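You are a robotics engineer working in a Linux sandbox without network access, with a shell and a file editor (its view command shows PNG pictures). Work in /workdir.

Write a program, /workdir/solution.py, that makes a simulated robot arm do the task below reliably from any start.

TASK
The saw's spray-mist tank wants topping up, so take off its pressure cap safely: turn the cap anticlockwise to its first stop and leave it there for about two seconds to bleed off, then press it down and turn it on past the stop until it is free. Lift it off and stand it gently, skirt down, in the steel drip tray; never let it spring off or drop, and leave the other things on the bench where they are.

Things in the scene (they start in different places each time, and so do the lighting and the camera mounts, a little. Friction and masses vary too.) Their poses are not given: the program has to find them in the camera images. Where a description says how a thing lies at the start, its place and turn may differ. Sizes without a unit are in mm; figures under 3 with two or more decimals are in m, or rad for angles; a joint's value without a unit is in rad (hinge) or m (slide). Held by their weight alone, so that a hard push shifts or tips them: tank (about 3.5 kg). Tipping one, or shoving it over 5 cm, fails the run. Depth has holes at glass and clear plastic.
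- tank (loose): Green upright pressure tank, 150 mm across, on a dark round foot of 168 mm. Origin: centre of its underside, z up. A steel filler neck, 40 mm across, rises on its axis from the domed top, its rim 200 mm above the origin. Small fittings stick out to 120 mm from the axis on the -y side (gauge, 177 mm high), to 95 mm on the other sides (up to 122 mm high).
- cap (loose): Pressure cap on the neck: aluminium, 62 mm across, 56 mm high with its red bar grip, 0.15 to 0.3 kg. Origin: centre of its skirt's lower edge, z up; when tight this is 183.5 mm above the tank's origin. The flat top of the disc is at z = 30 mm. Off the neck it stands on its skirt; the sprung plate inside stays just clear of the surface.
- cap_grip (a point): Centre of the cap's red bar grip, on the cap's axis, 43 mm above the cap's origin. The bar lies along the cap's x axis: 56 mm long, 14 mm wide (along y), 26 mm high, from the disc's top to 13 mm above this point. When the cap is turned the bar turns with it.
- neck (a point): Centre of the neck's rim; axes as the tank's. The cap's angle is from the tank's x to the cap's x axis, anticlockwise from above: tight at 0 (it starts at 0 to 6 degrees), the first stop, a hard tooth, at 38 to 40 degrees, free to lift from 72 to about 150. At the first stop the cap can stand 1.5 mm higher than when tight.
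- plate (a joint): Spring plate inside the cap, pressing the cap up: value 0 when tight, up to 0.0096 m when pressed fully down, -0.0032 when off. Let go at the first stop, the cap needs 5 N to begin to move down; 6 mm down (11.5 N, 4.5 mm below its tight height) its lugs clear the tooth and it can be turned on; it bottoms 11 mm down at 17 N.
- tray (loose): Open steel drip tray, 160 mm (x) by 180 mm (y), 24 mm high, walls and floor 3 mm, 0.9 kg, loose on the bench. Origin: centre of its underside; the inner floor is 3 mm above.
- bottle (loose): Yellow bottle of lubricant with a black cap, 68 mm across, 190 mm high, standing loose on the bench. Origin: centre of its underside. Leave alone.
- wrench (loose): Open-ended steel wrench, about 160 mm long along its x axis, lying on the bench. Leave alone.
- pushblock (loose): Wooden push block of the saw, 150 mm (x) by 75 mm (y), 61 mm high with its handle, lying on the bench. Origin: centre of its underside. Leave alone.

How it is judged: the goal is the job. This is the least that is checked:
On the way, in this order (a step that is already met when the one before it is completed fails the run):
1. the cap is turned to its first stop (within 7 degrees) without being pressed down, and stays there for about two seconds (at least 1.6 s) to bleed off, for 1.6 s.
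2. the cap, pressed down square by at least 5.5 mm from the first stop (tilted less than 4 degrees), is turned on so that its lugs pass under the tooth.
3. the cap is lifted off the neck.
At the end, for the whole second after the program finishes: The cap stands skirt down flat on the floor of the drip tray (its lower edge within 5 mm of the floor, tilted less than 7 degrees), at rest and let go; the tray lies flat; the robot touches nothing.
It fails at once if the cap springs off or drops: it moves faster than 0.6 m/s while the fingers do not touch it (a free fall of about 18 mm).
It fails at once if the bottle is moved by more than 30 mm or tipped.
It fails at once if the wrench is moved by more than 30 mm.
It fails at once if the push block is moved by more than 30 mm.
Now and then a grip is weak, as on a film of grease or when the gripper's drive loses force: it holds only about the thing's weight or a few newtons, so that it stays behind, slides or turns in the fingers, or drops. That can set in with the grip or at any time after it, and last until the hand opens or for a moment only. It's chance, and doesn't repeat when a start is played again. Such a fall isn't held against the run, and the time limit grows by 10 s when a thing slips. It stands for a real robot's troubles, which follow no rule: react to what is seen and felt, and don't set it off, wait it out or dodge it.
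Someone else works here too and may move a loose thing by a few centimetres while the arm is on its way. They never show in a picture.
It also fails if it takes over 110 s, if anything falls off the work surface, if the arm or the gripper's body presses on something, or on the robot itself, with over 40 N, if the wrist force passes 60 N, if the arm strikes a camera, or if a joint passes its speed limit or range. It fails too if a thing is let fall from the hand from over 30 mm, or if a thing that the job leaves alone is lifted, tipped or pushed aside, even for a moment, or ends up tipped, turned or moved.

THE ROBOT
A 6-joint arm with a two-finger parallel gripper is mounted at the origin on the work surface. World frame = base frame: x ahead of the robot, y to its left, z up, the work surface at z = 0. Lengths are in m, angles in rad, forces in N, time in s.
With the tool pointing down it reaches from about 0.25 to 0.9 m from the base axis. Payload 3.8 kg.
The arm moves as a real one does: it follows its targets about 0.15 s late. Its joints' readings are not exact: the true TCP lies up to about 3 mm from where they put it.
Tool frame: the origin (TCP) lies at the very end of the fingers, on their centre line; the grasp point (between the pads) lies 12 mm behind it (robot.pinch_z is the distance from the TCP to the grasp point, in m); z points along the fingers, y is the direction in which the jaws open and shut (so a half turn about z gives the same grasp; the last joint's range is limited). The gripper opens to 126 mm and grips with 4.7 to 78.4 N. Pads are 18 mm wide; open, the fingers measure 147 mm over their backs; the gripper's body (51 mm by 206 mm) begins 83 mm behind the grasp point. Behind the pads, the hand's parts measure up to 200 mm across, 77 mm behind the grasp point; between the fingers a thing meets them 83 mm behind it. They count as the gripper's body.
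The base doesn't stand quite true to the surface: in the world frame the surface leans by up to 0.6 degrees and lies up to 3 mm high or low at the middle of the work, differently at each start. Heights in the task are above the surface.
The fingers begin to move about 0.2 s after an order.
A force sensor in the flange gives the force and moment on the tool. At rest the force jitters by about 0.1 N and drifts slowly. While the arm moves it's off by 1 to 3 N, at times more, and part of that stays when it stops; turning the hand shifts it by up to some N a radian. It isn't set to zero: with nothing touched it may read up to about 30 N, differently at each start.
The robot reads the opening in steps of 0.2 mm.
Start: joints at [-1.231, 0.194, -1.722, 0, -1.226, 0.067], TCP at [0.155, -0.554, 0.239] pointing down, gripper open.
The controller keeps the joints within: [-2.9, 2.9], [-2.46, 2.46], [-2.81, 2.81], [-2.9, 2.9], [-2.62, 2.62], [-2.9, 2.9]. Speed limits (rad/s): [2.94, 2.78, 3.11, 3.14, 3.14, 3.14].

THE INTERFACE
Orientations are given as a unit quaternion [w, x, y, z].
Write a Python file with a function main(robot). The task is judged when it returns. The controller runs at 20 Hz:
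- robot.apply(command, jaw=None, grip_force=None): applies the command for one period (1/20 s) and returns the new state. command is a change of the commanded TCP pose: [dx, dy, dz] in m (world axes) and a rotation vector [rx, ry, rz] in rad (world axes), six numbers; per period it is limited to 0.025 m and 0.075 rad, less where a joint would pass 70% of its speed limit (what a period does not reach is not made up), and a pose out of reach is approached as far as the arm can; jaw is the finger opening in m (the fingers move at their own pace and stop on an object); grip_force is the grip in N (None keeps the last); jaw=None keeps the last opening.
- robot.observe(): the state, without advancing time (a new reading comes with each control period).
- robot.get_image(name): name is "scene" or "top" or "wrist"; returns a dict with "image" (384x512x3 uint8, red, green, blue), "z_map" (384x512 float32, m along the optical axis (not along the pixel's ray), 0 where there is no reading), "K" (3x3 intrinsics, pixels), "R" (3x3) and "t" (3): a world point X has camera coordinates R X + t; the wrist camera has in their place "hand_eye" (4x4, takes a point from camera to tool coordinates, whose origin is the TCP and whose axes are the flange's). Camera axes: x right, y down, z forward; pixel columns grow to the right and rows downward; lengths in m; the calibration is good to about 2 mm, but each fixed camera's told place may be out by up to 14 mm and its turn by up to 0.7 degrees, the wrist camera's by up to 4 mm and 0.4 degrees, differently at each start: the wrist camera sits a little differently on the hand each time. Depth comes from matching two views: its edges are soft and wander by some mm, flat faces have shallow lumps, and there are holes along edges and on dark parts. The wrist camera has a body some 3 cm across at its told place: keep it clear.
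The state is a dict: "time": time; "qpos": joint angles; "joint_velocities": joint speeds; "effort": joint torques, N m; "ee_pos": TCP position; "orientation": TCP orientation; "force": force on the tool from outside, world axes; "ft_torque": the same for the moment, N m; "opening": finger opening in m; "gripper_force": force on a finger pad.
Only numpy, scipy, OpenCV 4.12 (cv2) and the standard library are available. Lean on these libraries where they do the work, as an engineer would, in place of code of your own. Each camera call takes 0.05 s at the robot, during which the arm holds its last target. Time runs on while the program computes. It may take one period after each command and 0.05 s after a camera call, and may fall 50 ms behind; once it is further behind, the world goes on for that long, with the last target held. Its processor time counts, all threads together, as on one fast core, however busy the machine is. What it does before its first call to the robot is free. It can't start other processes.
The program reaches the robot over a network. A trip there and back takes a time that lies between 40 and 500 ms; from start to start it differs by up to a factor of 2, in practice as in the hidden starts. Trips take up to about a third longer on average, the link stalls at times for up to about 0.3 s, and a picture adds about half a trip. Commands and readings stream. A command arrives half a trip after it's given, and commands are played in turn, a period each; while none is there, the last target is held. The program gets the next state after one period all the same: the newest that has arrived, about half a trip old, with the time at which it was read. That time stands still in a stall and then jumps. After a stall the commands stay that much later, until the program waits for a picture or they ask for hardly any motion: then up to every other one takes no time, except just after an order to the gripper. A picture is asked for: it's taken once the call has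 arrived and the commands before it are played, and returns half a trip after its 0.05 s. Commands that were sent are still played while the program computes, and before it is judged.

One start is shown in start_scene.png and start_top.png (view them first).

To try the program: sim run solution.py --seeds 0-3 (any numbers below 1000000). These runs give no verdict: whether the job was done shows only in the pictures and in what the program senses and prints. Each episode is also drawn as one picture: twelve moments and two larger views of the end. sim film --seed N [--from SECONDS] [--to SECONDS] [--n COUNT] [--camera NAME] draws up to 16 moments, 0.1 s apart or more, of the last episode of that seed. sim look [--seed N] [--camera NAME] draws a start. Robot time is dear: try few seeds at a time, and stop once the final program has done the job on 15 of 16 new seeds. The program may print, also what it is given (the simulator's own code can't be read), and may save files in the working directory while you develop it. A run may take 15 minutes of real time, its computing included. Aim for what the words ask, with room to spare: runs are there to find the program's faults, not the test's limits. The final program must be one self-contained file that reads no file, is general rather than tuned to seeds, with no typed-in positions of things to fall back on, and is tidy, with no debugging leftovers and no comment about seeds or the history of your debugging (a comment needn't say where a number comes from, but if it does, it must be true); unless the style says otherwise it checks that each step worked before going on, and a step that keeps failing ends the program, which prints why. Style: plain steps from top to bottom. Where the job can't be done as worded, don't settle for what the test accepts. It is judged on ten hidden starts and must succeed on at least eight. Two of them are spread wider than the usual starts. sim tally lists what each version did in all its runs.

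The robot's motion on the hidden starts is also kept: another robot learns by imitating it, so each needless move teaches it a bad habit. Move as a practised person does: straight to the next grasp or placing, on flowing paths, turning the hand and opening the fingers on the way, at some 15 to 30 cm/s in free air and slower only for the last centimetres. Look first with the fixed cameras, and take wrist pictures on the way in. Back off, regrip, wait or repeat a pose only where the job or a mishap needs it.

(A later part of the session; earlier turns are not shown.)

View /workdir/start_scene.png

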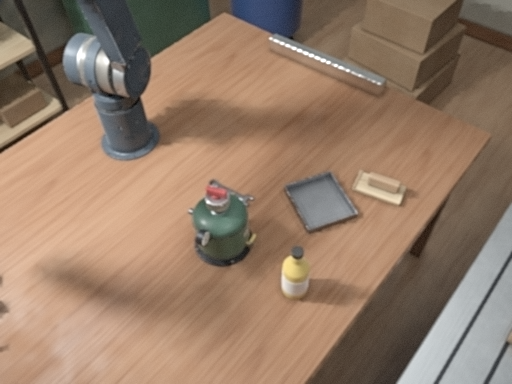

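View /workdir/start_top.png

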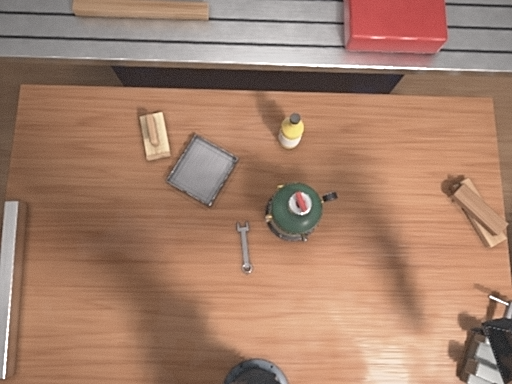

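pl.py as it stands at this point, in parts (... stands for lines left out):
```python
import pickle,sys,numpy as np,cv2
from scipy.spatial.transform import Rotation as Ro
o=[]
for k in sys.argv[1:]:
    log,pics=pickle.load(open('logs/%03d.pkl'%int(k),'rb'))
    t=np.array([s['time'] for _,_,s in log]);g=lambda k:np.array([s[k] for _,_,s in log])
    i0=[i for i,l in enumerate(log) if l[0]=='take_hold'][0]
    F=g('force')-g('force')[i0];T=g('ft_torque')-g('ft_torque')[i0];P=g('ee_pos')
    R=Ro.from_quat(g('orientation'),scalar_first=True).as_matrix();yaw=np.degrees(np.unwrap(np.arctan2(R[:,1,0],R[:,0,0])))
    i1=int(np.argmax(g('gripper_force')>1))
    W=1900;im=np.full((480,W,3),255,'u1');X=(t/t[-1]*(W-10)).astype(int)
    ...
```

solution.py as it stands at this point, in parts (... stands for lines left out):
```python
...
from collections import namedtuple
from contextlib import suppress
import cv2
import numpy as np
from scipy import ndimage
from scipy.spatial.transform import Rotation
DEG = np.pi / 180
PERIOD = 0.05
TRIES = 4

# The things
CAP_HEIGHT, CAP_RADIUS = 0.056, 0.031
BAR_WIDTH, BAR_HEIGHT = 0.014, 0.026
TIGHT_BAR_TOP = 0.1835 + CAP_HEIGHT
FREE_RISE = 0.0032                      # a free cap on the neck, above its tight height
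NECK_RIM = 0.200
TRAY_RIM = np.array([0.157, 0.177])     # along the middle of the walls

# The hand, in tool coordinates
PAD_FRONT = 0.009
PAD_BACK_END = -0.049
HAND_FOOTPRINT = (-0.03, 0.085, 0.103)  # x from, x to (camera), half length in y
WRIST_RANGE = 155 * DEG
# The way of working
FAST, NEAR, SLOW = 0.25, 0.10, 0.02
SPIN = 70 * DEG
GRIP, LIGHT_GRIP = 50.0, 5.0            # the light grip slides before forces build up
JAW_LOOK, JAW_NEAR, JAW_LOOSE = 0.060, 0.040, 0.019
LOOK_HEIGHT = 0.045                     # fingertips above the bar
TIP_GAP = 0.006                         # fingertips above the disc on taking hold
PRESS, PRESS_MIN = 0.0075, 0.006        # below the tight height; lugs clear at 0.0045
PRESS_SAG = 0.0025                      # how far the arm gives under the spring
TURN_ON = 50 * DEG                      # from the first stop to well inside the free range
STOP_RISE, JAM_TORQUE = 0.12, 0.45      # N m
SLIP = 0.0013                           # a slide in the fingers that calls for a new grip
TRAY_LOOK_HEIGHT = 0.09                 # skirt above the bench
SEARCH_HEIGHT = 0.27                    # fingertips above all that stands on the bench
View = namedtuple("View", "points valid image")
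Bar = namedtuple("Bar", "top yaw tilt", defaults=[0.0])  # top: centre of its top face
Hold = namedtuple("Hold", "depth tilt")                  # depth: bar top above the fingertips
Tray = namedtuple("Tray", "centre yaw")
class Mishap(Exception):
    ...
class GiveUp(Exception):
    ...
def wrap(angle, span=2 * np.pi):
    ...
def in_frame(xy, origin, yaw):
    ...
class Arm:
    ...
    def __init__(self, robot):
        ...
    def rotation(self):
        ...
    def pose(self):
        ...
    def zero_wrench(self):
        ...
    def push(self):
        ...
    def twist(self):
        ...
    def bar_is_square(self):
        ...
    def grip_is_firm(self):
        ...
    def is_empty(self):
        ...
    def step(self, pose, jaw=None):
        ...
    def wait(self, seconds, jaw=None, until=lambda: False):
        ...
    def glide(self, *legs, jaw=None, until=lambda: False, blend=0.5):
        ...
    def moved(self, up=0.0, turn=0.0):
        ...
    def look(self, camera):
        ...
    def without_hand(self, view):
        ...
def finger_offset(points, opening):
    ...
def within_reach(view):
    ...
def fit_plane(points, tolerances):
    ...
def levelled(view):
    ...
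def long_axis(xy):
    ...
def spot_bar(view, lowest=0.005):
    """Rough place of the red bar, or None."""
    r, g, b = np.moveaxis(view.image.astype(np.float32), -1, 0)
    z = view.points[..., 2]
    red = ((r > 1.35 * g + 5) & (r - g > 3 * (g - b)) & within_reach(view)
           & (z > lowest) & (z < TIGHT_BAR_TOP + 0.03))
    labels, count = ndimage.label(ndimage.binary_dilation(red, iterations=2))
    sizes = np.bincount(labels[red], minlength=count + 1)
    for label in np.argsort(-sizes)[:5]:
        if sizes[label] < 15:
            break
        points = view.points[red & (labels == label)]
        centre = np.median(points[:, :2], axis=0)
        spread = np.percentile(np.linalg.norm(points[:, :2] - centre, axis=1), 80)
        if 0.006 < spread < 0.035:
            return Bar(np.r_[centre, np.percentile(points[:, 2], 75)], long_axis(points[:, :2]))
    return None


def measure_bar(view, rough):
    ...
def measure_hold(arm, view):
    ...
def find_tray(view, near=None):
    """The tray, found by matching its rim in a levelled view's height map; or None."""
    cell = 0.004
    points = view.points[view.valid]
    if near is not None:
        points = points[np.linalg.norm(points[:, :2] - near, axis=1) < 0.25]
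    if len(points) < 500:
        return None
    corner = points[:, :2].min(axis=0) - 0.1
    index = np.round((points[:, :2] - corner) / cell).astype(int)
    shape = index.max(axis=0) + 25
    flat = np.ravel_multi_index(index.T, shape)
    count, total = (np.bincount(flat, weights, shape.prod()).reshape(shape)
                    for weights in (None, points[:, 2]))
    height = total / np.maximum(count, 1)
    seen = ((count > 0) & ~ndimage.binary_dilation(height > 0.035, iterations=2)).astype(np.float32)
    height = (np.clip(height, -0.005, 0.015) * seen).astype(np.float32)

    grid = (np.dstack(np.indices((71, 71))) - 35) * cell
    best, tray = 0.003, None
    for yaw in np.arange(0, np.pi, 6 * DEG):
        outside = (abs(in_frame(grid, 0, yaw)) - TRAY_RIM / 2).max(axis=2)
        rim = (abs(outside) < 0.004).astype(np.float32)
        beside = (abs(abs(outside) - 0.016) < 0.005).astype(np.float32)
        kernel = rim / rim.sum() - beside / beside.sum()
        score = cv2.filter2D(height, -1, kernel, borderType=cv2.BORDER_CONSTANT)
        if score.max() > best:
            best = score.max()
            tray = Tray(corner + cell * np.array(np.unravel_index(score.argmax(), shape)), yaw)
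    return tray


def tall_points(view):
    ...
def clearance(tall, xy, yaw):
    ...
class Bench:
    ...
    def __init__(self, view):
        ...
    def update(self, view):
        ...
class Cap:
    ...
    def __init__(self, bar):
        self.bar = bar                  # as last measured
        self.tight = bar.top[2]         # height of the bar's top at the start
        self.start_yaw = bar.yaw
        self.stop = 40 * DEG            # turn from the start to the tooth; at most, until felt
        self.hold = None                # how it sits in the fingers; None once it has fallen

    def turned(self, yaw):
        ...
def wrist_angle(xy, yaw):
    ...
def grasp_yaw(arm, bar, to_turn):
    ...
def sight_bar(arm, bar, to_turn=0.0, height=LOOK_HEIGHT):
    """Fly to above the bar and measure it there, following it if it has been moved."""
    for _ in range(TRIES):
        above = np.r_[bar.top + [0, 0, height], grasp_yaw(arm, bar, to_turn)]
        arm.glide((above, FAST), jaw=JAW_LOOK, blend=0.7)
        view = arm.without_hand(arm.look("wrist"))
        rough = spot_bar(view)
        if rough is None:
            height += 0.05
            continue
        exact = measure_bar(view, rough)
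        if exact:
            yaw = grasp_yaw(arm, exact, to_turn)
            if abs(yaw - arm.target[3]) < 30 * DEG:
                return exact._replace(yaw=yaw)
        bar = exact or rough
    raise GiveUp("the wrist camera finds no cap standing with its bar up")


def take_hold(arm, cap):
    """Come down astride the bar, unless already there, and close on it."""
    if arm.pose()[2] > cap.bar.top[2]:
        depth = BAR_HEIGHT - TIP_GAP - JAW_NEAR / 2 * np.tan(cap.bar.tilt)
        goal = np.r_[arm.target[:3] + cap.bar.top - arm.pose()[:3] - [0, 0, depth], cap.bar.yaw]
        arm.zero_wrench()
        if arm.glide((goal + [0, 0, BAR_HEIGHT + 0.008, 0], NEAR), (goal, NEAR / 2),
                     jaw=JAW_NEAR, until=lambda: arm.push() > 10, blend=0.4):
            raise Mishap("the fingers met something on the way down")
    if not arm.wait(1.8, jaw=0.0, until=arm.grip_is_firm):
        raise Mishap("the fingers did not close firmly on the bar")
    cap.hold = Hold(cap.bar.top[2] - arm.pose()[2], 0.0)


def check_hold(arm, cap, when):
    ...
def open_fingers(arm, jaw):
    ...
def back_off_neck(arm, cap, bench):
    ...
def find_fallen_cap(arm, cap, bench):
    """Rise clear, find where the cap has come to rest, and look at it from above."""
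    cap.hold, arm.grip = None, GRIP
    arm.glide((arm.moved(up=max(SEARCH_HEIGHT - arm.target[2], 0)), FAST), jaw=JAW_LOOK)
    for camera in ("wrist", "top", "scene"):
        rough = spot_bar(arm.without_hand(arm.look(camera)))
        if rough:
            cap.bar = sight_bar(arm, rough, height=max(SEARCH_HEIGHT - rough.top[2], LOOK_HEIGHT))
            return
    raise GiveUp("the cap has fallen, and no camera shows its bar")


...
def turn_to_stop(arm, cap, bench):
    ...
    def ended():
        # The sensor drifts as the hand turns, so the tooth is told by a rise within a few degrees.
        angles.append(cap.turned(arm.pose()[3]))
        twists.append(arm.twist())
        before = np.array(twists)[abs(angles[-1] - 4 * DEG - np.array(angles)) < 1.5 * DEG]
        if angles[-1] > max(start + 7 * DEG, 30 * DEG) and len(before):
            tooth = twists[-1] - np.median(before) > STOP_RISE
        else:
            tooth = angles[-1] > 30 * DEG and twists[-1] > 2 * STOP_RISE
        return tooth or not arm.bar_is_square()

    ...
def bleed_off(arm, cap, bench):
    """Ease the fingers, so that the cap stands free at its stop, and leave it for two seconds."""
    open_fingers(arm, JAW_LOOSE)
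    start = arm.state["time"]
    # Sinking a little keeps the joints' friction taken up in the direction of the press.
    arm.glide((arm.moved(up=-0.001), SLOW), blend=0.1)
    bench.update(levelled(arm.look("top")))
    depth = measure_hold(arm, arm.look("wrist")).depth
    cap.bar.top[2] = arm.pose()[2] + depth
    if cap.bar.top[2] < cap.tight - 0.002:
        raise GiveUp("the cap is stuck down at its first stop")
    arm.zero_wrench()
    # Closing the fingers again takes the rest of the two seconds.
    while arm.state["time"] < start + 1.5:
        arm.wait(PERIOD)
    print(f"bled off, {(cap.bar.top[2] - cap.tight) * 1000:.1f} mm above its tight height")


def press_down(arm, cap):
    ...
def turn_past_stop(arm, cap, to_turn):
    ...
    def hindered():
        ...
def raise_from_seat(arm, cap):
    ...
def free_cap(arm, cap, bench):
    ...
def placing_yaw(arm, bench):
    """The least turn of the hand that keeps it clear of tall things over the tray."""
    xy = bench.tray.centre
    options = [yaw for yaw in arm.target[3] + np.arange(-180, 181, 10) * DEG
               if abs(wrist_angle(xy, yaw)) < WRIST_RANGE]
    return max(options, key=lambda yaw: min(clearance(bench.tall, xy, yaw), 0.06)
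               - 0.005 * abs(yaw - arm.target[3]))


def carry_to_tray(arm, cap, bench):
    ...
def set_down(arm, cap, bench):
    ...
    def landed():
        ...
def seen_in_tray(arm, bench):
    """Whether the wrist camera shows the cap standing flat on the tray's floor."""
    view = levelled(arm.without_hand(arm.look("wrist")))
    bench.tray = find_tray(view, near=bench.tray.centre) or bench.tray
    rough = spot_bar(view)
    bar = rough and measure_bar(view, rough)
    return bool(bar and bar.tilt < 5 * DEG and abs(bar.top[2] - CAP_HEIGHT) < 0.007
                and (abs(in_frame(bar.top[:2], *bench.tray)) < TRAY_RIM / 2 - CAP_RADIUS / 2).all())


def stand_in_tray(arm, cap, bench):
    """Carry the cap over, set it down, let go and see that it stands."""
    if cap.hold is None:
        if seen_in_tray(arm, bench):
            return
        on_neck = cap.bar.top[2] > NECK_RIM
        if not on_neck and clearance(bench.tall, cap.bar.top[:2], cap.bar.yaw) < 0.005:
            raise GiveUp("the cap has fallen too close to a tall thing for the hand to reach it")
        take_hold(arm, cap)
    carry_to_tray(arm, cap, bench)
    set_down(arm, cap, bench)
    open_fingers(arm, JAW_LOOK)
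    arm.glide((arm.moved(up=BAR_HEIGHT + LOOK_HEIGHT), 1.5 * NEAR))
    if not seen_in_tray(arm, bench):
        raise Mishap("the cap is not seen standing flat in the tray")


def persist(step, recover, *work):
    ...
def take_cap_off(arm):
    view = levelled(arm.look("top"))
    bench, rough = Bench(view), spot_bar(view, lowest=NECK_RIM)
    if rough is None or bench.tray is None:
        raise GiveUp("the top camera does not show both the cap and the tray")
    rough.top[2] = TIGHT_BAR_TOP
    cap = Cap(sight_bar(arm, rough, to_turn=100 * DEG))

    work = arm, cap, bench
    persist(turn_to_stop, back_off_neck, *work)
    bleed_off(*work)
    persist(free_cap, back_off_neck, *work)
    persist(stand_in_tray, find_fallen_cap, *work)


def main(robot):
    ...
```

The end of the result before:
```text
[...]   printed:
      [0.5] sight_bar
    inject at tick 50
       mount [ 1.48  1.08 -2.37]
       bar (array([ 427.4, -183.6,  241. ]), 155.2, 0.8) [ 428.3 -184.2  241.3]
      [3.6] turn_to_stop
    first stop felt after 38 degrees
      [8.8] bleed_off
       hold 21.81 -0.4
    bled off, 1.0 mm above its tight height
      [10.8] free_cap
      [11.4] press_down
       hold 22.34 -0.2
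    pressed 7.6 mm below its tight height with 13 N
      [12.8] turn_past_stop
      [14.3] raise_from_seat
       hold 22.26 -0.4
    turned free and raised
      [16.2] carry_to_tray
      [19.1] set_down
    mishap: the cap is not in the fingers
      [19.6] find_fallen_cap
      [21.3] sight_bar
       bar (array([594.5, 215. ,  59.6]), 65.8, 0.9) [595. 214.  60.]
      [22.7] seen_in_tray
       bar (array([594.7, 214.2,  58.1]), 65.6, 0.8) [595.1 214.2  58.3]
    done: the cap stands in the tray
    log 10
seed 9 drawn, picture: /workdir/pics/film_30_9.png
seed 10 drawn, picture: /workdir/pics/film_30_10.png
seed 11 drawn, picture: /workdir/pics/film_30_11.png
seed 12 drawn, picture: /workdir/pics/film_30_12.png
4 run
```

```bash
cd /workdir; python3 pl.py 11 13; cat > vp.py <<'E'
import pickle,sys,numpy as np,cv2
log,pics=pickle.load(open('logs/%03d.pkl'%int(sys.argv[1]),'rb'))
ims=[cv2.putText(p[2]['image'][...,::-1].copy(),'%d %s'%(i,p[0]),(5,15),0,.5,(255,255,255)) for i,p in enumerate(pics)]
ims+=[ims[0]*0]*(-len(ims)%4)
cv2.imwrite('p.png',np.vstack([np.hstack(ims[i:i+4]) for i in range(0,len(ims),4)]))
E
python3 vp.py 12
```

View /workdir/d.png

View /workdir/p.png

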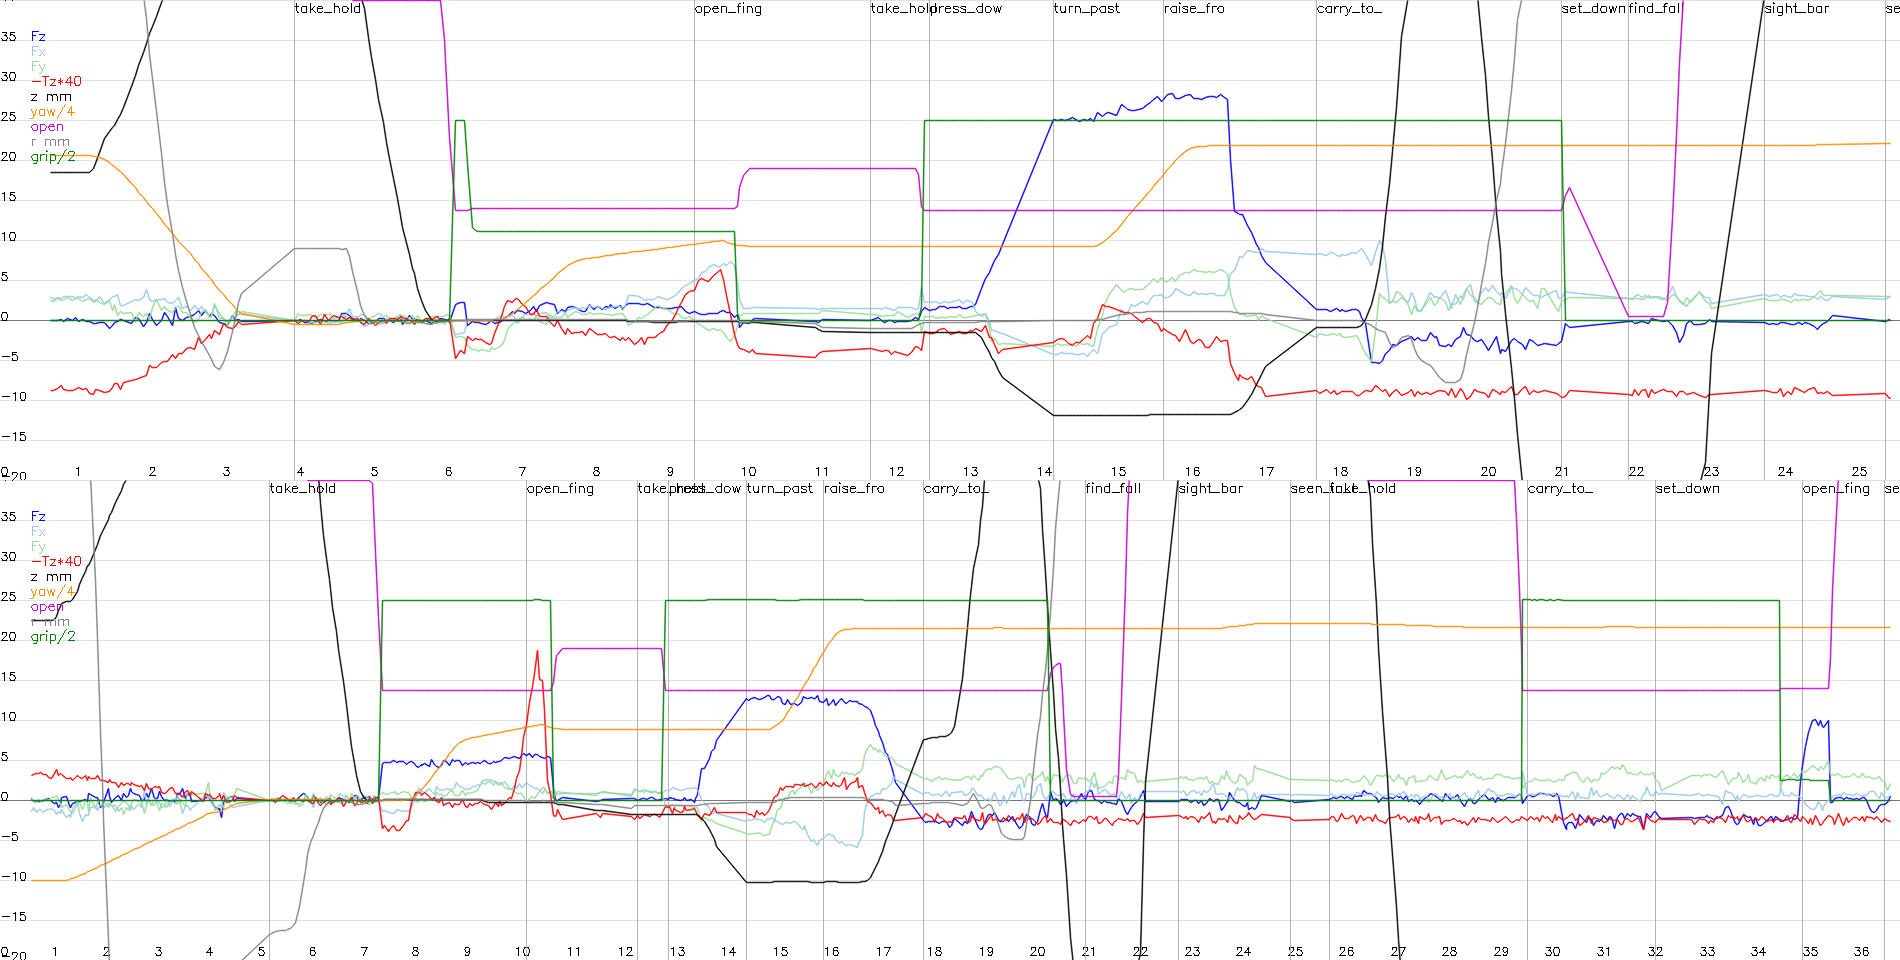

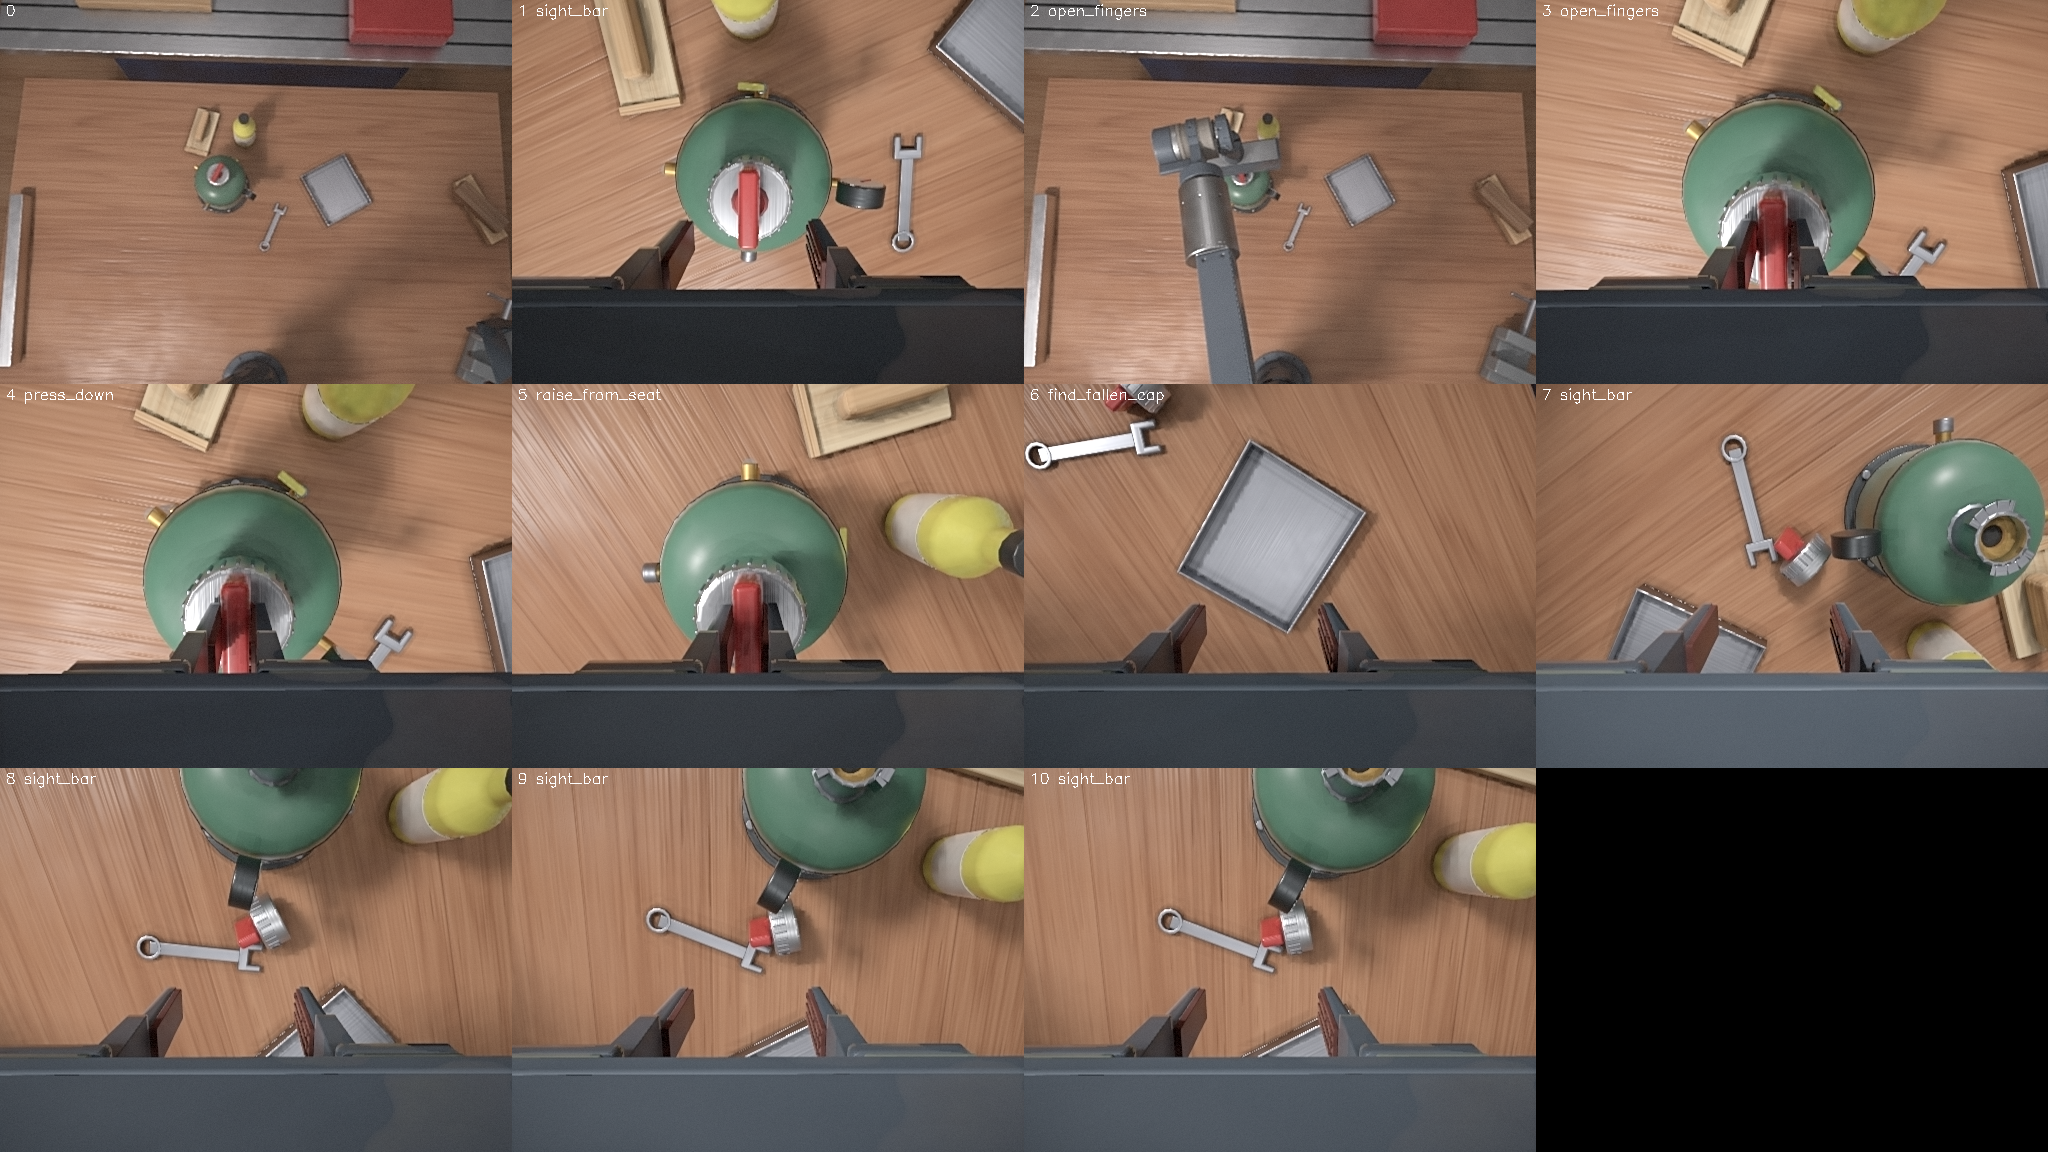

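```bash
cd /workdir; python3 - <<'E'
s=open('solution.py').read()
def rep(a,b):
    global s
    assert s.count(a)==1,a
    s=s.replace(a,b)
def between(a,b,new):
    global s
    i=s.index(a); j=s.index(b,i); s=s[:i]+new+s[j:]
rep('FREE_RISE = 0.0032                      # a free cap on the neck, above its tight height\n','STOP_LIFT, FREE_LIFT = 0.0015, 0.0032   # above its tight height: at the first stop, and free\n')
s=s.replace('FREE_RISE','FREE_LIFT')
rep('PRESS, PRESS_MIN = 0.0075, 0.006 ','PRESS, PRESS_MIN = 0.0072, 0.006 ')
rep("# height of the bar's top at the start","# height of the bar's top when tight")
between('        before = np.array','        return tooth or','''        if angles[-1] < 30 * DEG:
            tooth = False
        elif angles[-1] < start + 7 * DEG:
            tooth = twists[-1] > 2 * STOP_RISE
        else:
            before = [t for a, t in zip(angles, twists) if a < angles[-1] - 3 * DEG]
            tooth = twists[-1] - np.median(before[-3:]) > STOP_RISE
''')
between('    depth = measure_hold(arm, arm.look("wrist")).depth','    arm.zero_wrench()','''    depth = measure_hold(arm, arm.look("wrist")).depth
    cap.bar.top[2] = arm.pose()[2] + depth
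    risen = cap.bar.top[2] - cap.tight
    if risen < -0.002:
        raise GiveUp("the cap is stuck down at its first stop")
    cap.tight = cap.bar.top[2] - STOP_LIFT
''')
rep('''f"bled off, {(cap.bar.top[2] - cap.tight) * 1000:.1f} mm above its tight height"''','''f"bled off, {risen * 1000:.1f} mm higher than at the start"''')
rep('arm.wait(1.8, jaw=0.0','arm.wait(2.0, jaw=0.0')
rep('''    cap.hold, arm.grip = None, GRIP
    arm.glide((arm.moved(up=max(SEARCH_HEIGHT - arm.target[2], 0)), FAST), jaw=JAW_LOOK)
''','''    cap.hold = None
    open_fingers(arm, JAW_LOOK)
    arm.glide((arm.moved(up=max(SEARCH_HEIGHT - arm.target[2], 0)), FAST))
''')
between('    bench.tray = find_tray(view, near=bench.tray.centre) or bench.tray\n    rough','def stand_in_tray','''    rough = spot_bar(view)
    bar = rough and measure_bar(view, rough)
    if (not bar or bar.tilt > 5 * DEG or abs(bar.top[2] - CAP_HEIGHT) > 0.007
            or np.linalg.norm(bar.top[:2] - bench.tray.centre) > 0.15):
        return False
    bench.tray = find_tray(view, near=bench.tray.centre) or bench.tray
    return (abs(in_frame(bar.top[:2], *bench.tray)) < TRAY_RIM / 2 - CAP_RADIUS / 2).all()


''')
rep('''    bench, rough = Bench(view), spot_bar(view, lowest=NECK_RIM)
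    if rough is None or bench.tray is None:
        raise GiveUp("the top camera does not show both the cap and the tray")
''','''    bench = Bench(view)
    rough = spot_bar(view, NECK_RIM) or spot_bar(levelled(arm.look("scene")), NECK_RIM)
    if rough is None or bench.tray is None:
        raise GiveUp("the fixed cameras do not show both the cap and the tray")
''')
rep('''    return max(options, key=lambda yaw: min(clearance(bench.tall, xy, yaw), 0.06)
               - 0.005 * abs(yaw - arm.target[3]))
''','''    best = max(options, key=lambda yaw: min(clearance(bench.tall, xy, yaw), 0.05)
               - 0.005 * abs(yaw - arm.target[3]))
    if clearance(bench.tall, xy, best) <= 0:
        raise GiveUp("there is no room for the hand over the tray")
    return best
''')
open('solution.py','w').write(s)
E
cat > off2.py <<'E'
import pickle,glob,numpy as np,cv2,solution as S
src=open('solution.py').read().replace('    return tray\n','    print("   score %.4f"%best,end="");return tray\n').replace('        points = view.points[red &','        print("  red",sizes[label],end="");points = view.points[red &')
S=type(S)('S');exec(src,S.__dict__)
class R:
    def observe(s):return s.st
    def get_image(s,n):return s.v
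    def apply(s,*a,**k):return s.st
ims=[]
for f in sorted(glob.glob('logs/*.pkl')):
    log,pics=pickle.load(open(f,'rb'));r=R();r.st=log[0][2];a=S.Arm(r);im=np.zeros((300,400,3),'u1');nt=0
    print(f[5:8],end='')
    for n,c,v,st in pics:
        r.st=st;r.v=v;V=a.look(c)
        if c=='top':
            L=S.levelled(V);t=S.find_tray(L);T=S.tall_points(L)
            if nt==0:S.spot_bar(L,.2)
            im[(300-T[:,0]*300).astype(int),(200-T[:,1]*300).astype(int).clip(0,399),nt+1]=255;nt+=1
            cv2.circle(im,(int(200-t.centre[1]*300),int(300-t.centre[0]*300)),25,(255,100,0))
        elif n=='sight_bar':S.spot_bar(a.without_hand(V))
        elif n=='set_down':
            V=V._replace(valid=V.valid&(V.points[...,2]<.06));print(' W',end='');S.find_tray(S.levelled(V),near=t.centre)
    print();ims.append(im)
ims+=[ims[0]*0]*(-len(ims)%5)
cv2.imwrite('p.png',np.vstack([np.hstack(ims[i:i+5]) for i in range(0,len(ims),5)]))
E
python3 off2.py
```

View /workdir/p.png

```text
000   score 0.0076  red 162  red 1954   score 0.0072 W   score 0.0081
001   score 0.0073  red 159  red 2006   score 0.0072 W   score 0.0088
002   score 0.0069  red 121  red 1866   score 0.0070 W   score 0.0078
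003   score 0.0070  red 165  red 1949   score 0.0068 W   score 0.0091
004   score 0.0068  red 169  red 1882  red 1938   score 0.0071 W   score 0.0076
005   score 0.0076  red 162  red 1954   score 0.0073  red 1982 W   score 0.0081
006   score 0.0075  red 138  red 1938   score 0.0078 W   score 0.0090
007   score 0.0072  red 142  red 2081   score 0.0072 W   score 0.0080
008   score 0.0068  red 169  red 1878   score 0.0076  red 1906 W   score 0.0083
009   score 0.0064  red 151  red 2012  red 1994  red 2014   score 0.0063 W   score 0.0084
010   score 0.0074  red 128  red 2021   score 0.0077 W   score 0.0081  red 705
011   score 0.0076  red 141  red 1941   score 0.0079 W   score 0.0083  red 577
012   score 0.0075  red 124  red 1867   score 0.0074  red 701  red 611  red 658  red 631
013   score 0.0077  red 138  red 1855   score 0.0077  red 688 W   score 0.0088
```

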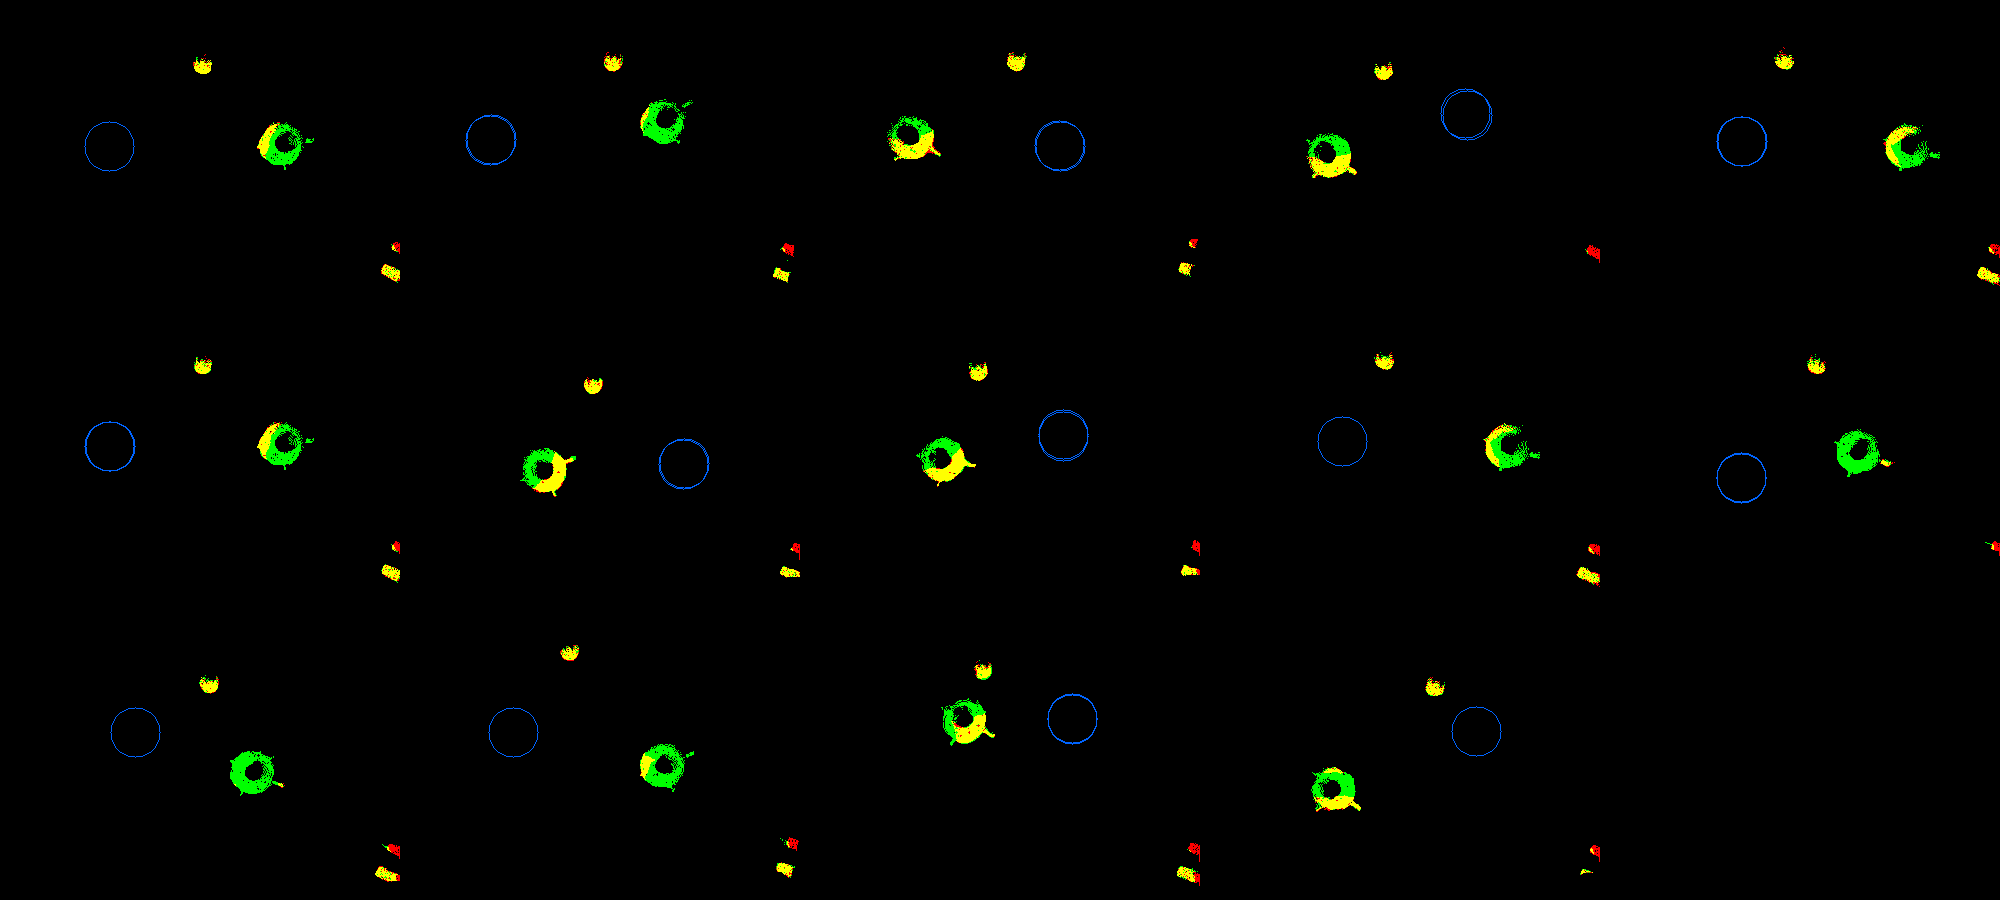

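```bash
cd /workdir; sed -n '1,60p;300,700p' solution.py; awk 'length>100' solution.py
```

```text
"""Take the pressure cap off the mist tank and stand it in the drip tray.

The hand points straight down throughout, so a pose is [x, y, z, yaw].
Units are m, rad, N and s.
"""
from collections import namedtuple
from contextlib import suppress

import cv2
import numpy as np
from scipy import ndimage
from scipy.spatial.transform import Rotation

DEG = np.pi / 180
PERIOD = 0.05
TRIES = 4

# The things
CAP_HEIGHT, CAP_RADIUS = 0.056, 0.031
BAR_WIDTH, BAR_HEIGHT = 0.014, 0.026
TIGHT_BAR_TOP = 0.1835 + CAP_HEIGHT
STOP_LIFT, FREE_LIFT = 0.0015, 0.0032   # above its tight height: at the first stop, and free
NECK_RIM = 0.200
TRAY_RIM = np.array([0.157, 0.177])     # along the middle of the walls

# The hand, in tool coordinates
PAD_FRONT = 0.009
PAD_BACK_END = -0.049
HAND_FOOTPRINT = (-0.03, 0.085, 0.103)  # x from, x to (camera), half length in y
WRIST_RANGE = 155 * DEG

# The way of working
FAST, NEAR, SLOW = 0.25, 0.10, 0.02
SPIN = 70 * DEG
GRIP, LIGHT_GRIP = 50.0, 5.0            # the light grip slides before forces build up
JAW_LOOK, JAW_NEAR, JAW_LOOSE = 0.060, 0.040, 0.019
LOOK_HEIGHT = 0.045                     # fingertips above the bar
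TIP_GAP = 0.006                         # fingertips above the disc on taking hold
PRESS, PRESS_MIN = 0.0072, 0.006        # below the tight height; lugs clear at 0.0045
PRESS_SAG = 0.0025                      # how far the arm gives under the spring
TURN_ON = 50 * DEG                      # from the first stop to well inside the free range
STOP_RISE, JAM_TORQUE = 0.12, 0.45      # N m
SLIP = 0.0013                           # a slide in the fingers that calls for a new grip
TRAY_LOOK_HEIGHT = 0.09                 # skirt above the bench
SEARCH_HEIGHT = 0.27                    # fingertips above all that stands on the bench

View = namedtuple("View", "points valid image")
Bar = namedtuple("Bar", "top yaw tilt", defaults=[0.0])  # top: centre of its top face
Hold = namedtuple("Hold", "depth tilt")                  # depth: bar top above the fingertips
Tray = namedtuple("Tray", "centre yaw")


class Mishap(Exception):
    """A step did not work, and may be tried again."""


class GiveUp(Exception):
    """The job cannot be carried on."""


    seen = ((count > 0) & ~ndimage.binary_dilation(height > 0.035, iterations=2)).astype(np.float32)
    height = (np.clip(height, -0.005, 0.015) * seen).astype(np.float32)

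    grid = (np.dstack(np.indices((71, 71))) - 35) * cell
    best, tray = 0.003, None
    for yaw in np.arange(0, np.pi, 6 * DEG):
        outside = (abs(in_frame(grid, 0, yaw)) - TRAY_RIM / 2).max(axis=2)
        rim = (abs(outside) < 0.004).astype(np.float32)
        beside = (abs(abs(outside) - 0.016) < 0.005).astype(np.float32)
        kernel = rim / rim.sum() - beside / beside.sum()
        score = cv2.filter2D(height, -1, kernel, borderType=cv2.BORDER_CONSTANT)
        if score.max() > best:
            best = score.max()
            tray = Tray(corner + cell * np.array(np.unravel_index(score.argmax(), shape)), yaw)
    return tray


def tall_points(view):
    """Plan positions of whatever is high enough to meet the hand's body low over the bench."""
    z = view.points[..., 2]
    tall = ndimage.binary_erosion(view.valid & (z > 0.075) & (z < NECK_RIM + 0.01))
    return view.points[tall][:, :2]


def clearance(tall, xy, yaw):
    """Gap in plan between the hand at xy and the tall things."""
    x, y = in_frame(tall, xy, yaw).T
    back, front, half = HAND_FOOTPRINT
    gaps = np.hypot(x - np.clip(x, back, front), y - np.clip(y, -half, half))
    return gaps.min(initial=1.0)


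# ---------------------------------------------------------------- what is known

class Bench:
    """The tray and the tall things, as the top camera has shown them."""

    def __init__(self, view):
        self.tray, self.tall = find_tray(view), tall_points(view)

    def update(self, view):
        self.tray = find_tray(view, near=self.tray.centre) or self.tray
        self.tall = np.vstack([self.tall, tall_points(view)])


class Cap:
    """How far the work on the cap has come."""

    def __init__(self, bar):
        self.bar = bar                  # as last measured
        self.tight = bar.top[2]         # height of the bar's top when tight
        self.start_yaw = bar.yaw
        self.stop = 40 * DEG            # turn from the start to the tooth; at most, until felt
        self.hold = None                # how it sits in the fingers; None once it has fallen

    def turned(self, yaw):
        return wrap(yaw - self.start_yaw - 70 * DEG, np.pi) + 70 * DEG


# ---------------------------------------------------------------- taking hold

def wrist_angle(xy, yaw):
    """The last joint's angle with the hand pointing down at xy."""
    return np.arctan2(xy[1], xy[0]) - yaw


def grasp_yaw(arm, bar, to_turn):
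    """Of the two ways to take the bar, the nearer that leaves room to turn it."""
    options = [yaw for yaw in wrap(bar.yaw) + np.pi * np.arange(-2, 3)
               if to_turn - WRIST_RANGE < wrist_angle(bar.top, yaw) < WRIST_RANGE]
    return min(options, key=lambda yaw: abs(yaw - arm.target[3]))


def sight_bar(arm, bar, to_turn=0.0, height=LOOK_HEIGHT):
    """Fly to above the bar and measure it there, following it if it has been moved."""
    for _ in range(TRIES):
        above = np.r_[bar.top + [0, 0, height], grasp_yaw(arm, bar, to_turn)]
        arm.glide((above, FAST), jaw=JAW_LOOK, blend=0.7)
        view = arm.without_hand(arm.look("wrist"))
        rough = spot_bar(view)
        if rough is None:
            height += 0.05
            continue
        exact = measure_bar(view, rough)
        if exact:
            yaw = grasp_yaw(arm, exact, to_turn)
            if abs(yaw - arm.target[3]) < 30 * DEG:
                return exact._replace(yaw=yaw)
        bar = exact or rough
    raise GiveUp("the wrist camera finds no cap standing with its bar up")


def take_hold(arm, cap):
    """Come down astride the bar, unless already there, and close on it."""
    if arm.pose()[2] > cap.bar.top[2]:
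        depth = BAR_HEIGHT - TIP_GAP - JAW_NEAR / 2 * np.tan(cap.bar.tilt)
        goal = np.r_[arm.target[:3] + cap.bar.top - arm.pose()[:3] - [0, 0, depth], cap.bar.yaw]
        arm.zero_wrench()
        if arm.glide((goal + [0, 0, BAR_HEIGHT + 0.008, 0], NEAR), (goal, NEAR / 2),
                     jaw=JAW_NEAR, until=lambda: arm.push() > 10, blend=0.4):
            raise Mishap("the fingers met something on the way down")
    if not arm.wait(2.0, jaw=0.0, until=arm.grip_is_firm):
        raise Mishap("the fingers did not close firmly on the bar")
    cap.hold = Hold(cap.bar.top[2] - arm.pose()[2], 0.0)


def check_hold(arm, cap, when):
    """See that the bar still sits in the fingers as it did."""
    before, cap.hold = cap.hold, measure_hold(arm, arm.look("wrist"))
    if (abs(cap.hold.depth - before.depth) > SLIP or abs(cap.hold.tilt) > 3 * DEG
            or not arm.grip_is_firm()):
        raise Mishap(f"the bar slipped {when}")


def open_fingers(arm, jaw):
    if not arm.wait(2.0, jaw=jaw, until=lambda: arm.state["opening"] > min(jaw - 0.002, 0.025)):
        raise GiveUp("the fingers do not open")
    arm.grip = GRIP


def back_off_neck(arm, cap, bench):
    """Bring the cap to rest on the neck, let go of it and look at it afresh."""
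    view = arm.look("wrist")
    # Up to the first stop the lugs take the spring's preload; past it the cap could jump.
    safe_push = 6 if cap.turned(arm.pose()[3]) < cap.stop + 3 * DEG else 2
    if arm.push() > safe_push:
        arm.grip = LIGHT_GRIP
        arm.glide((arm.moved(up=0.025), SLOW / 2), until=lambda: arm.push() < safe_push, blend=0.2)
    elif arm.state["gripper_force"] > 0:
        with suppress(Mishap):
            raised = arm.pose()[2] + measure_hold(arm, view).depth - cap.tight - FREE_LIFT
            if raised > 0:
                arm.glide((arm.moved(up=-raised), SLOW), until=lambda: arm.push() > 4)
    arm.wait(0.4)
    open_fingers(arm, JAW_LOOK)
    arm.glide((arm.moved(up=cap.bar.top[2] + LOOK_HEIGHT - arm.target[2]), NEAR))
    to_turn = max(cap.stop + TURN_ON + 10 * DEG - cap.turned(arm.target[3]), 0)
    cap.bar = sight_bar(arm, cap.bar._replace(yaw=arm.target[3]), to_turn)
    if abs(cap.bar.top[2] - cap.tight) > 0.025:
        raise GiveUp("the cap is no longer on the neck")


def find_fallen_cap(arm, cap, bench):
    """Rise clear, find where the cap has come to rest, and look at it from above."""
    cap.hold = None
    open_fingers(arm, JAW_LOOK)
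    arm.glide((arm.moved(up=max(SEARCH_HEIGHT - arm.target[2], 0)), FAST))
    for camera in ("wrist", "top", "scene"):
        rough = spot_bar(arm.without_hand(arm.look(camera)))
        if rough:
            cap.bar = sight_bar(arm, rough, height=max(SEARCH_HEIGHT - rough.top[2], LOOK_HEIGHT))
            return
    raise GiveUp("the cap has fallen, and no camera shows its bar")


# ---------------------------------------------------------------- the steps

def turn_to_stop(arm, cap, bench):
    """Turn the cap until the tooth is felt: briskly as far as it is sure to go, then slowly."""
    take_hold(arm, cap)
    start = cap.turned(arm.target[3])
    near_stop = arm.moved(turn=max(30 * DEG - start, 0))
    past_stop = arm.moved(turn=max(46 * DEG - start, 8 * DEG))
    angles, twists = [], []

    def ended():
        # The sensor drifts as the hand turns, so the tooth is told by a rise within a few degrees.
        angles.append(cap.turned(arm.pose()[3]))
        twists.append(arm.twist())
        if angles[-1] < 30 * DEG:
            tooth = False
        elif angles[-1] < start + 7 * DEG:
            tooth = twists[-1] > 2 * STOP_RISE
        else:
            before = [t for a, t in zip(angles, twists) if a < angles[-1] - 3 * DEG]
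            tooth = twists[-1] - np.median(before[-3:]) > STOP_RISE
        return tooth or not arm.bar_is_square()

    if not (arm.glide((near_stop, SLOW, 35 * DEG), (past_stop, SLOW, 5 * DEG),
                      until=ended, blend=0.3) or arm.wait(0.6, until=ended)):
        raise Mishap("the first stop was not felt")
    if not arm.bar_is_square():
        raise Mishap("the bar turned in the fingers")
    cap.stop = angles[-1]
    arm.step(np.r_[arm.target[:3], arm.pose()[3] - 0.5 * DEG])
    print(f"first stop felt after {cap.stop / DEG:.0f} degrees")


def bleed_off(arm, cap, bench):
    """Ease the fingers, so that the cap stands free at its stop, and leave it for two seconds."""
    open_fingers(arm, JAW_LOOSE)
    start = arm.state["time"]
    # Sinking a little keeps the joints' friction taken up in the direction of the press.
    arm.glide((arm.moved(up=-0.001), SLOW), blend=0.1)
    bench.update(levelled(arm.look("top")))
    depth = measure_hold(arm, arm.look("wrist")).depth
    cap.bar.top[2] = arm.pose()[2] + depth
    risen = cap.bar.top[2] - cap.tight
    if risen < -0.002:
        raise GiveUp("the cap is stuck down at its first stop")
    cap.tight = cap.bar.top[2] - STOP_LIFT
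    arm.zero_wrench()
    # Closing the fingers again takes the rest of the two seconds.
    while arm.state["time"] < start + 1.5:
        arm.wait(PERIOD)
    print(f"bled off, {risen * 1000:.1f} mm higher than at the start")


def press_down(arm, cap):
    """Press the cap until its lugs are below the tooth."""
    travel = cap.bar.top[2] - cap.tight + PRESS + PRESS_SAG
    for _ in range(TRIES):
        arm.glide((arm.moved(up=-travel), SLOW), until=lambda: arm.push() > 30, blend=0.3)
        check_hold(arm, cap, "while it was pressed")
        pressed = cap.tight - arm.pose()[2] - cap.hold.depth
        if pressed > PRESS_MIN:
            print(f"pressed {pressed * 1000:.1f} mm below its tight height with {arm.push():.0f} N")
            return
        if arm.push() > 25:
            break
        travel = 1.2 * (PRESS - pressed)
    raise Mishap("the cap does not go down")


def turn_past_stop(arm, cap, to_turn):
    """Turn the pressed cap under the tooth and on into its free range."""
    def hindered():
        at_tooth = cap.turned(arm.pose()[3]) < cap.stop + 15 * DEG
        return (at_tooth and arm.twist() > JAM_TORQUE) or not arm.bar_is_square()

    if arm.glide((arm.moved(turn=to_turn), SLOW, 45 * DEG), until=hindered, blend=0.4):
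        if not arm.bar_is_square():
            raise Mishap("the bar turned in the fingers")
        cap.stop = cap.turned(arm.target[3])
        raise Mishap("the cap jammed at the tooth")


def raise_from_seat(arm, cap):
    """Let the spring out and raise the cap a little, to see that it is free and well held."""
    raised = arm.moved()
    raised[2] = cap.tight + FREE_LIFT + 0.007 - cap.hold.depth
    arm.glide((raised, SLOW), until=lambda: arm.push() < -15, blend=0.3)
    check_hold(arm, cap, "as it was lifted")
    if arm.push() < -15:
        cap.stop = cap.turned(arm.target[3])
        arm.glide((arm.moved(up=cap.tight - arm.pose()[2] - cap.hold.depth), SLOW))
        raise Mishap("the cap is still caught on the neck")


def free_cap(arm, cap, bench):
    """Press the cap, turn it on past the stop and raise it."""
    take_hold(arm, cap)
    to_turn = cap.stop + TURN_ON - cap.turned(arm.target[3])
    if to_turn > 8 * DEG:
        press_down(arm, cap)
        turn_past_stop(arm, cap, to_turn)
    raise_from_seat(arm, cap)
    print("turned free and raised")


def placing_yaw(arm, bench):
    """The least turn of the hand that keeps it clear of tall things over the tray."""
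    xy = bench.tray.centre
    options = [yaw for yaw in arm.target[3] + np.arange(-180, 181, 10) * DEG
               if abs(wrist_angle(xy, yaw)) < WRIST_RANGE]
    best = max(options, key=lambda yaw: min(clearance(bench.tall, xy, yaw), 0.05)
               - 0.005 * abs(yaw - arm.target[3]))
    if clearance(bench.tall, xy, best) <= 0:
        raise GiveUp("there is no room for the hand over the tray")
    return best


def carry_to_tray(arm, cap, bench):
    """Lift the cap clear and cross to above the tray, sinking once the tall things are passed."""
    skirt_drop = CAP_HEIGHT - cap.hold.depth
    goal = np.r_[bench.tray.centre, TRAY_LOOK_HEIGHT + skirt_drop, placing_yaw(arm, bench)]
    line = np.linspace(arm.target, goal, 30)
    over_tall = [pose for pose in line
                 if (np.linalg.norm(bench.tall - pose[:2], axis=1) < CAP_RADIUS + 0.05).any()]
    cruise = NECK_RIM + 0.04 + skirt_drop if over_tall else goal[2]
    legs = [(np.r_[pose[:2], cruise, pose[3]], speed)
            for pose, speed in zip([arm.target] + over_tall[-1:], (NEAR, FAST))]
    if arm.glide(*legs, (goal, FAST), until=arm.is_empty, blend=0.6):
        raise Mishap("the cap fell on the way to the tray")


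def set_down(arm, cap, bench):
    """Find the tray's floor from close by, and lower the cap until it is felt to stand."""
    view = arm.look("wrist")
    hold = measure_hold(arm, view)
    skirt = (arm.pose()[2] + hold.depth - CAP_HEIGHT * np.cos(hold.tilt)
             - CAP_RADIUS * abs(np.sin(hold.tilt)))
    view = view._replace(valid=view.valid & (view.points[..., 2] < skirt - 0.03))
    tray = find_tray(levelled(view), near=bench.tray.centre)
    if tray is None:
        raise GiveUp("the tray is no longer where it was seen")
    bench.tray = tray
    points = view.points[view.valid]
    floor = points[(abs(in_frame(points[:, :2], *tray)) < TRAY_RIM / 2 - 0.015).all(axis=1)]
    floor_z = fit_plane(floor, (0.005, 0.002)) @ np.r_[tray.centre, 1]

    goal = np.r_[tray.centre, arm.target[2] - skirt + floor_z, placing_yaw(arm, bench)]
    arm.zero_wrench()

    def landed():
        return arm.push() > 2.5 or arm.is_empty()

    arm.glide((goal + [0, 0, 0.04, 0], 1.5 * NEAR), (goal + [0, 0, 0.008, 0], NEAR),
              (goal + [0, 0, 0.002, 0], SLOW), blend=0.4,
              until=lambda: arm.push() > 6 or arm.is_empty())
    arm.grip = LIGHT_GRIP
    if not arm.glide((arm.moved(up=-0.0015), SLOW / 4), (arm.moved(up=-0.01), SLOW / 10),
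                     until=landed, blend=0.1):
        raise GiveUp("the tray's floor was not felt")
    if arm.is_empty():
        raise Mishap("the cap fell over the tray")
    print("set down on the tray's floor")


def seen_in_tray(arm, bench):
    """Whether the wrist camera shows the cap standing flat on the tray's floor."""
    view = levelled(arm.without_hand(arm.look("wrist")))
    rough = spot_bar(view)
    bar = rough and measure_bar(view, rough)
    if (not bar or bar.tilt > 5 * DEG or abs(bar.top[2] - CAP_HEIGHT) > 0.007
            or np.linalg.norm(bar.top[:2] - bench.tray.centre) > 0.15):
        return False
    bench.tray = find_tray(view, near=bench.tray.centre) or bench.tray
    return (abs(in_frame(bar.top[:2], *bench.tray)) < TRAY_RIM / 2 - CAP_RADIUS / 2).all()


def stand_in_tray(arm, cap, bench):
    """Carry the cap over, set it down, let go and see that it stands."""
    if cap.hold is None:
        if seen_in_tray(arm, bench):
            return
        on_neck = cap.bar.top[2] > NECK_RIM
        if not on_neck and clearance(bench.tall, cap.bar.top[:2], cap.bar.yaw) < 0.005:
            raise GiveUp("the cap has fallen too close to a tall thing for the hand to reach it")
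        take_hold(arm, cap)
    carry_to_tray(arm, cap, bench)
    set_down(arm, cap, bench)
    open_fingers(arm, JAW_LOOK)
    arm.glide((arm.moved(up=BAR_HEIGHT + LOOK_HEIGHT), 1.5 * NEAR))
    if not seen_in_tray(arm, bench):
        raise Mishap("the cap is not seen standing flat in the tray")


def persist(step, recover, *work):
    """Do a step; after a mishap, recover and try it again."""
    for attempt in range(TRIES):
        try:
            if attempt:
                recover(*work)
            return step(*work)
        except Mishap as mishap:
            print(f"mishap: {mishap}")
    raise GiveUp(f"{step.__name__} failed {TRIES} times")


def take_cap_off(arm):
    view = levelled(arm.look("top"))
    bench = Bench(view)
    rough = spot_bar(view, NECK_RIM) or spot_bar(levelled(arm.look("scene")), NECK_RIM)
    if rough is None or bench.tray is None:
        raise GiveUp("the fixed cameras do not show both the cap and the tray")
    rough.top[2] = TIGHT_BAR_TOP
    cap = Cap(sight_bar(arm, rough, to_turn=100 * DEG))

    work = arm, cap, bench
    persist(turn_to_stop, back_off_neck, *work)
    bleed_off(*work)
    persist(free_cap, back_off_neck, *work)
    persist(stand_in_tray, find_fallen_cap, *work)


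def main(robot):
    try:
        take_cap_off(Arm(robot))
        print("done: the cap stands in the tray")
    except (GiveUp, Mishap) as reason:
        print(f"stopped: {reason}")
```

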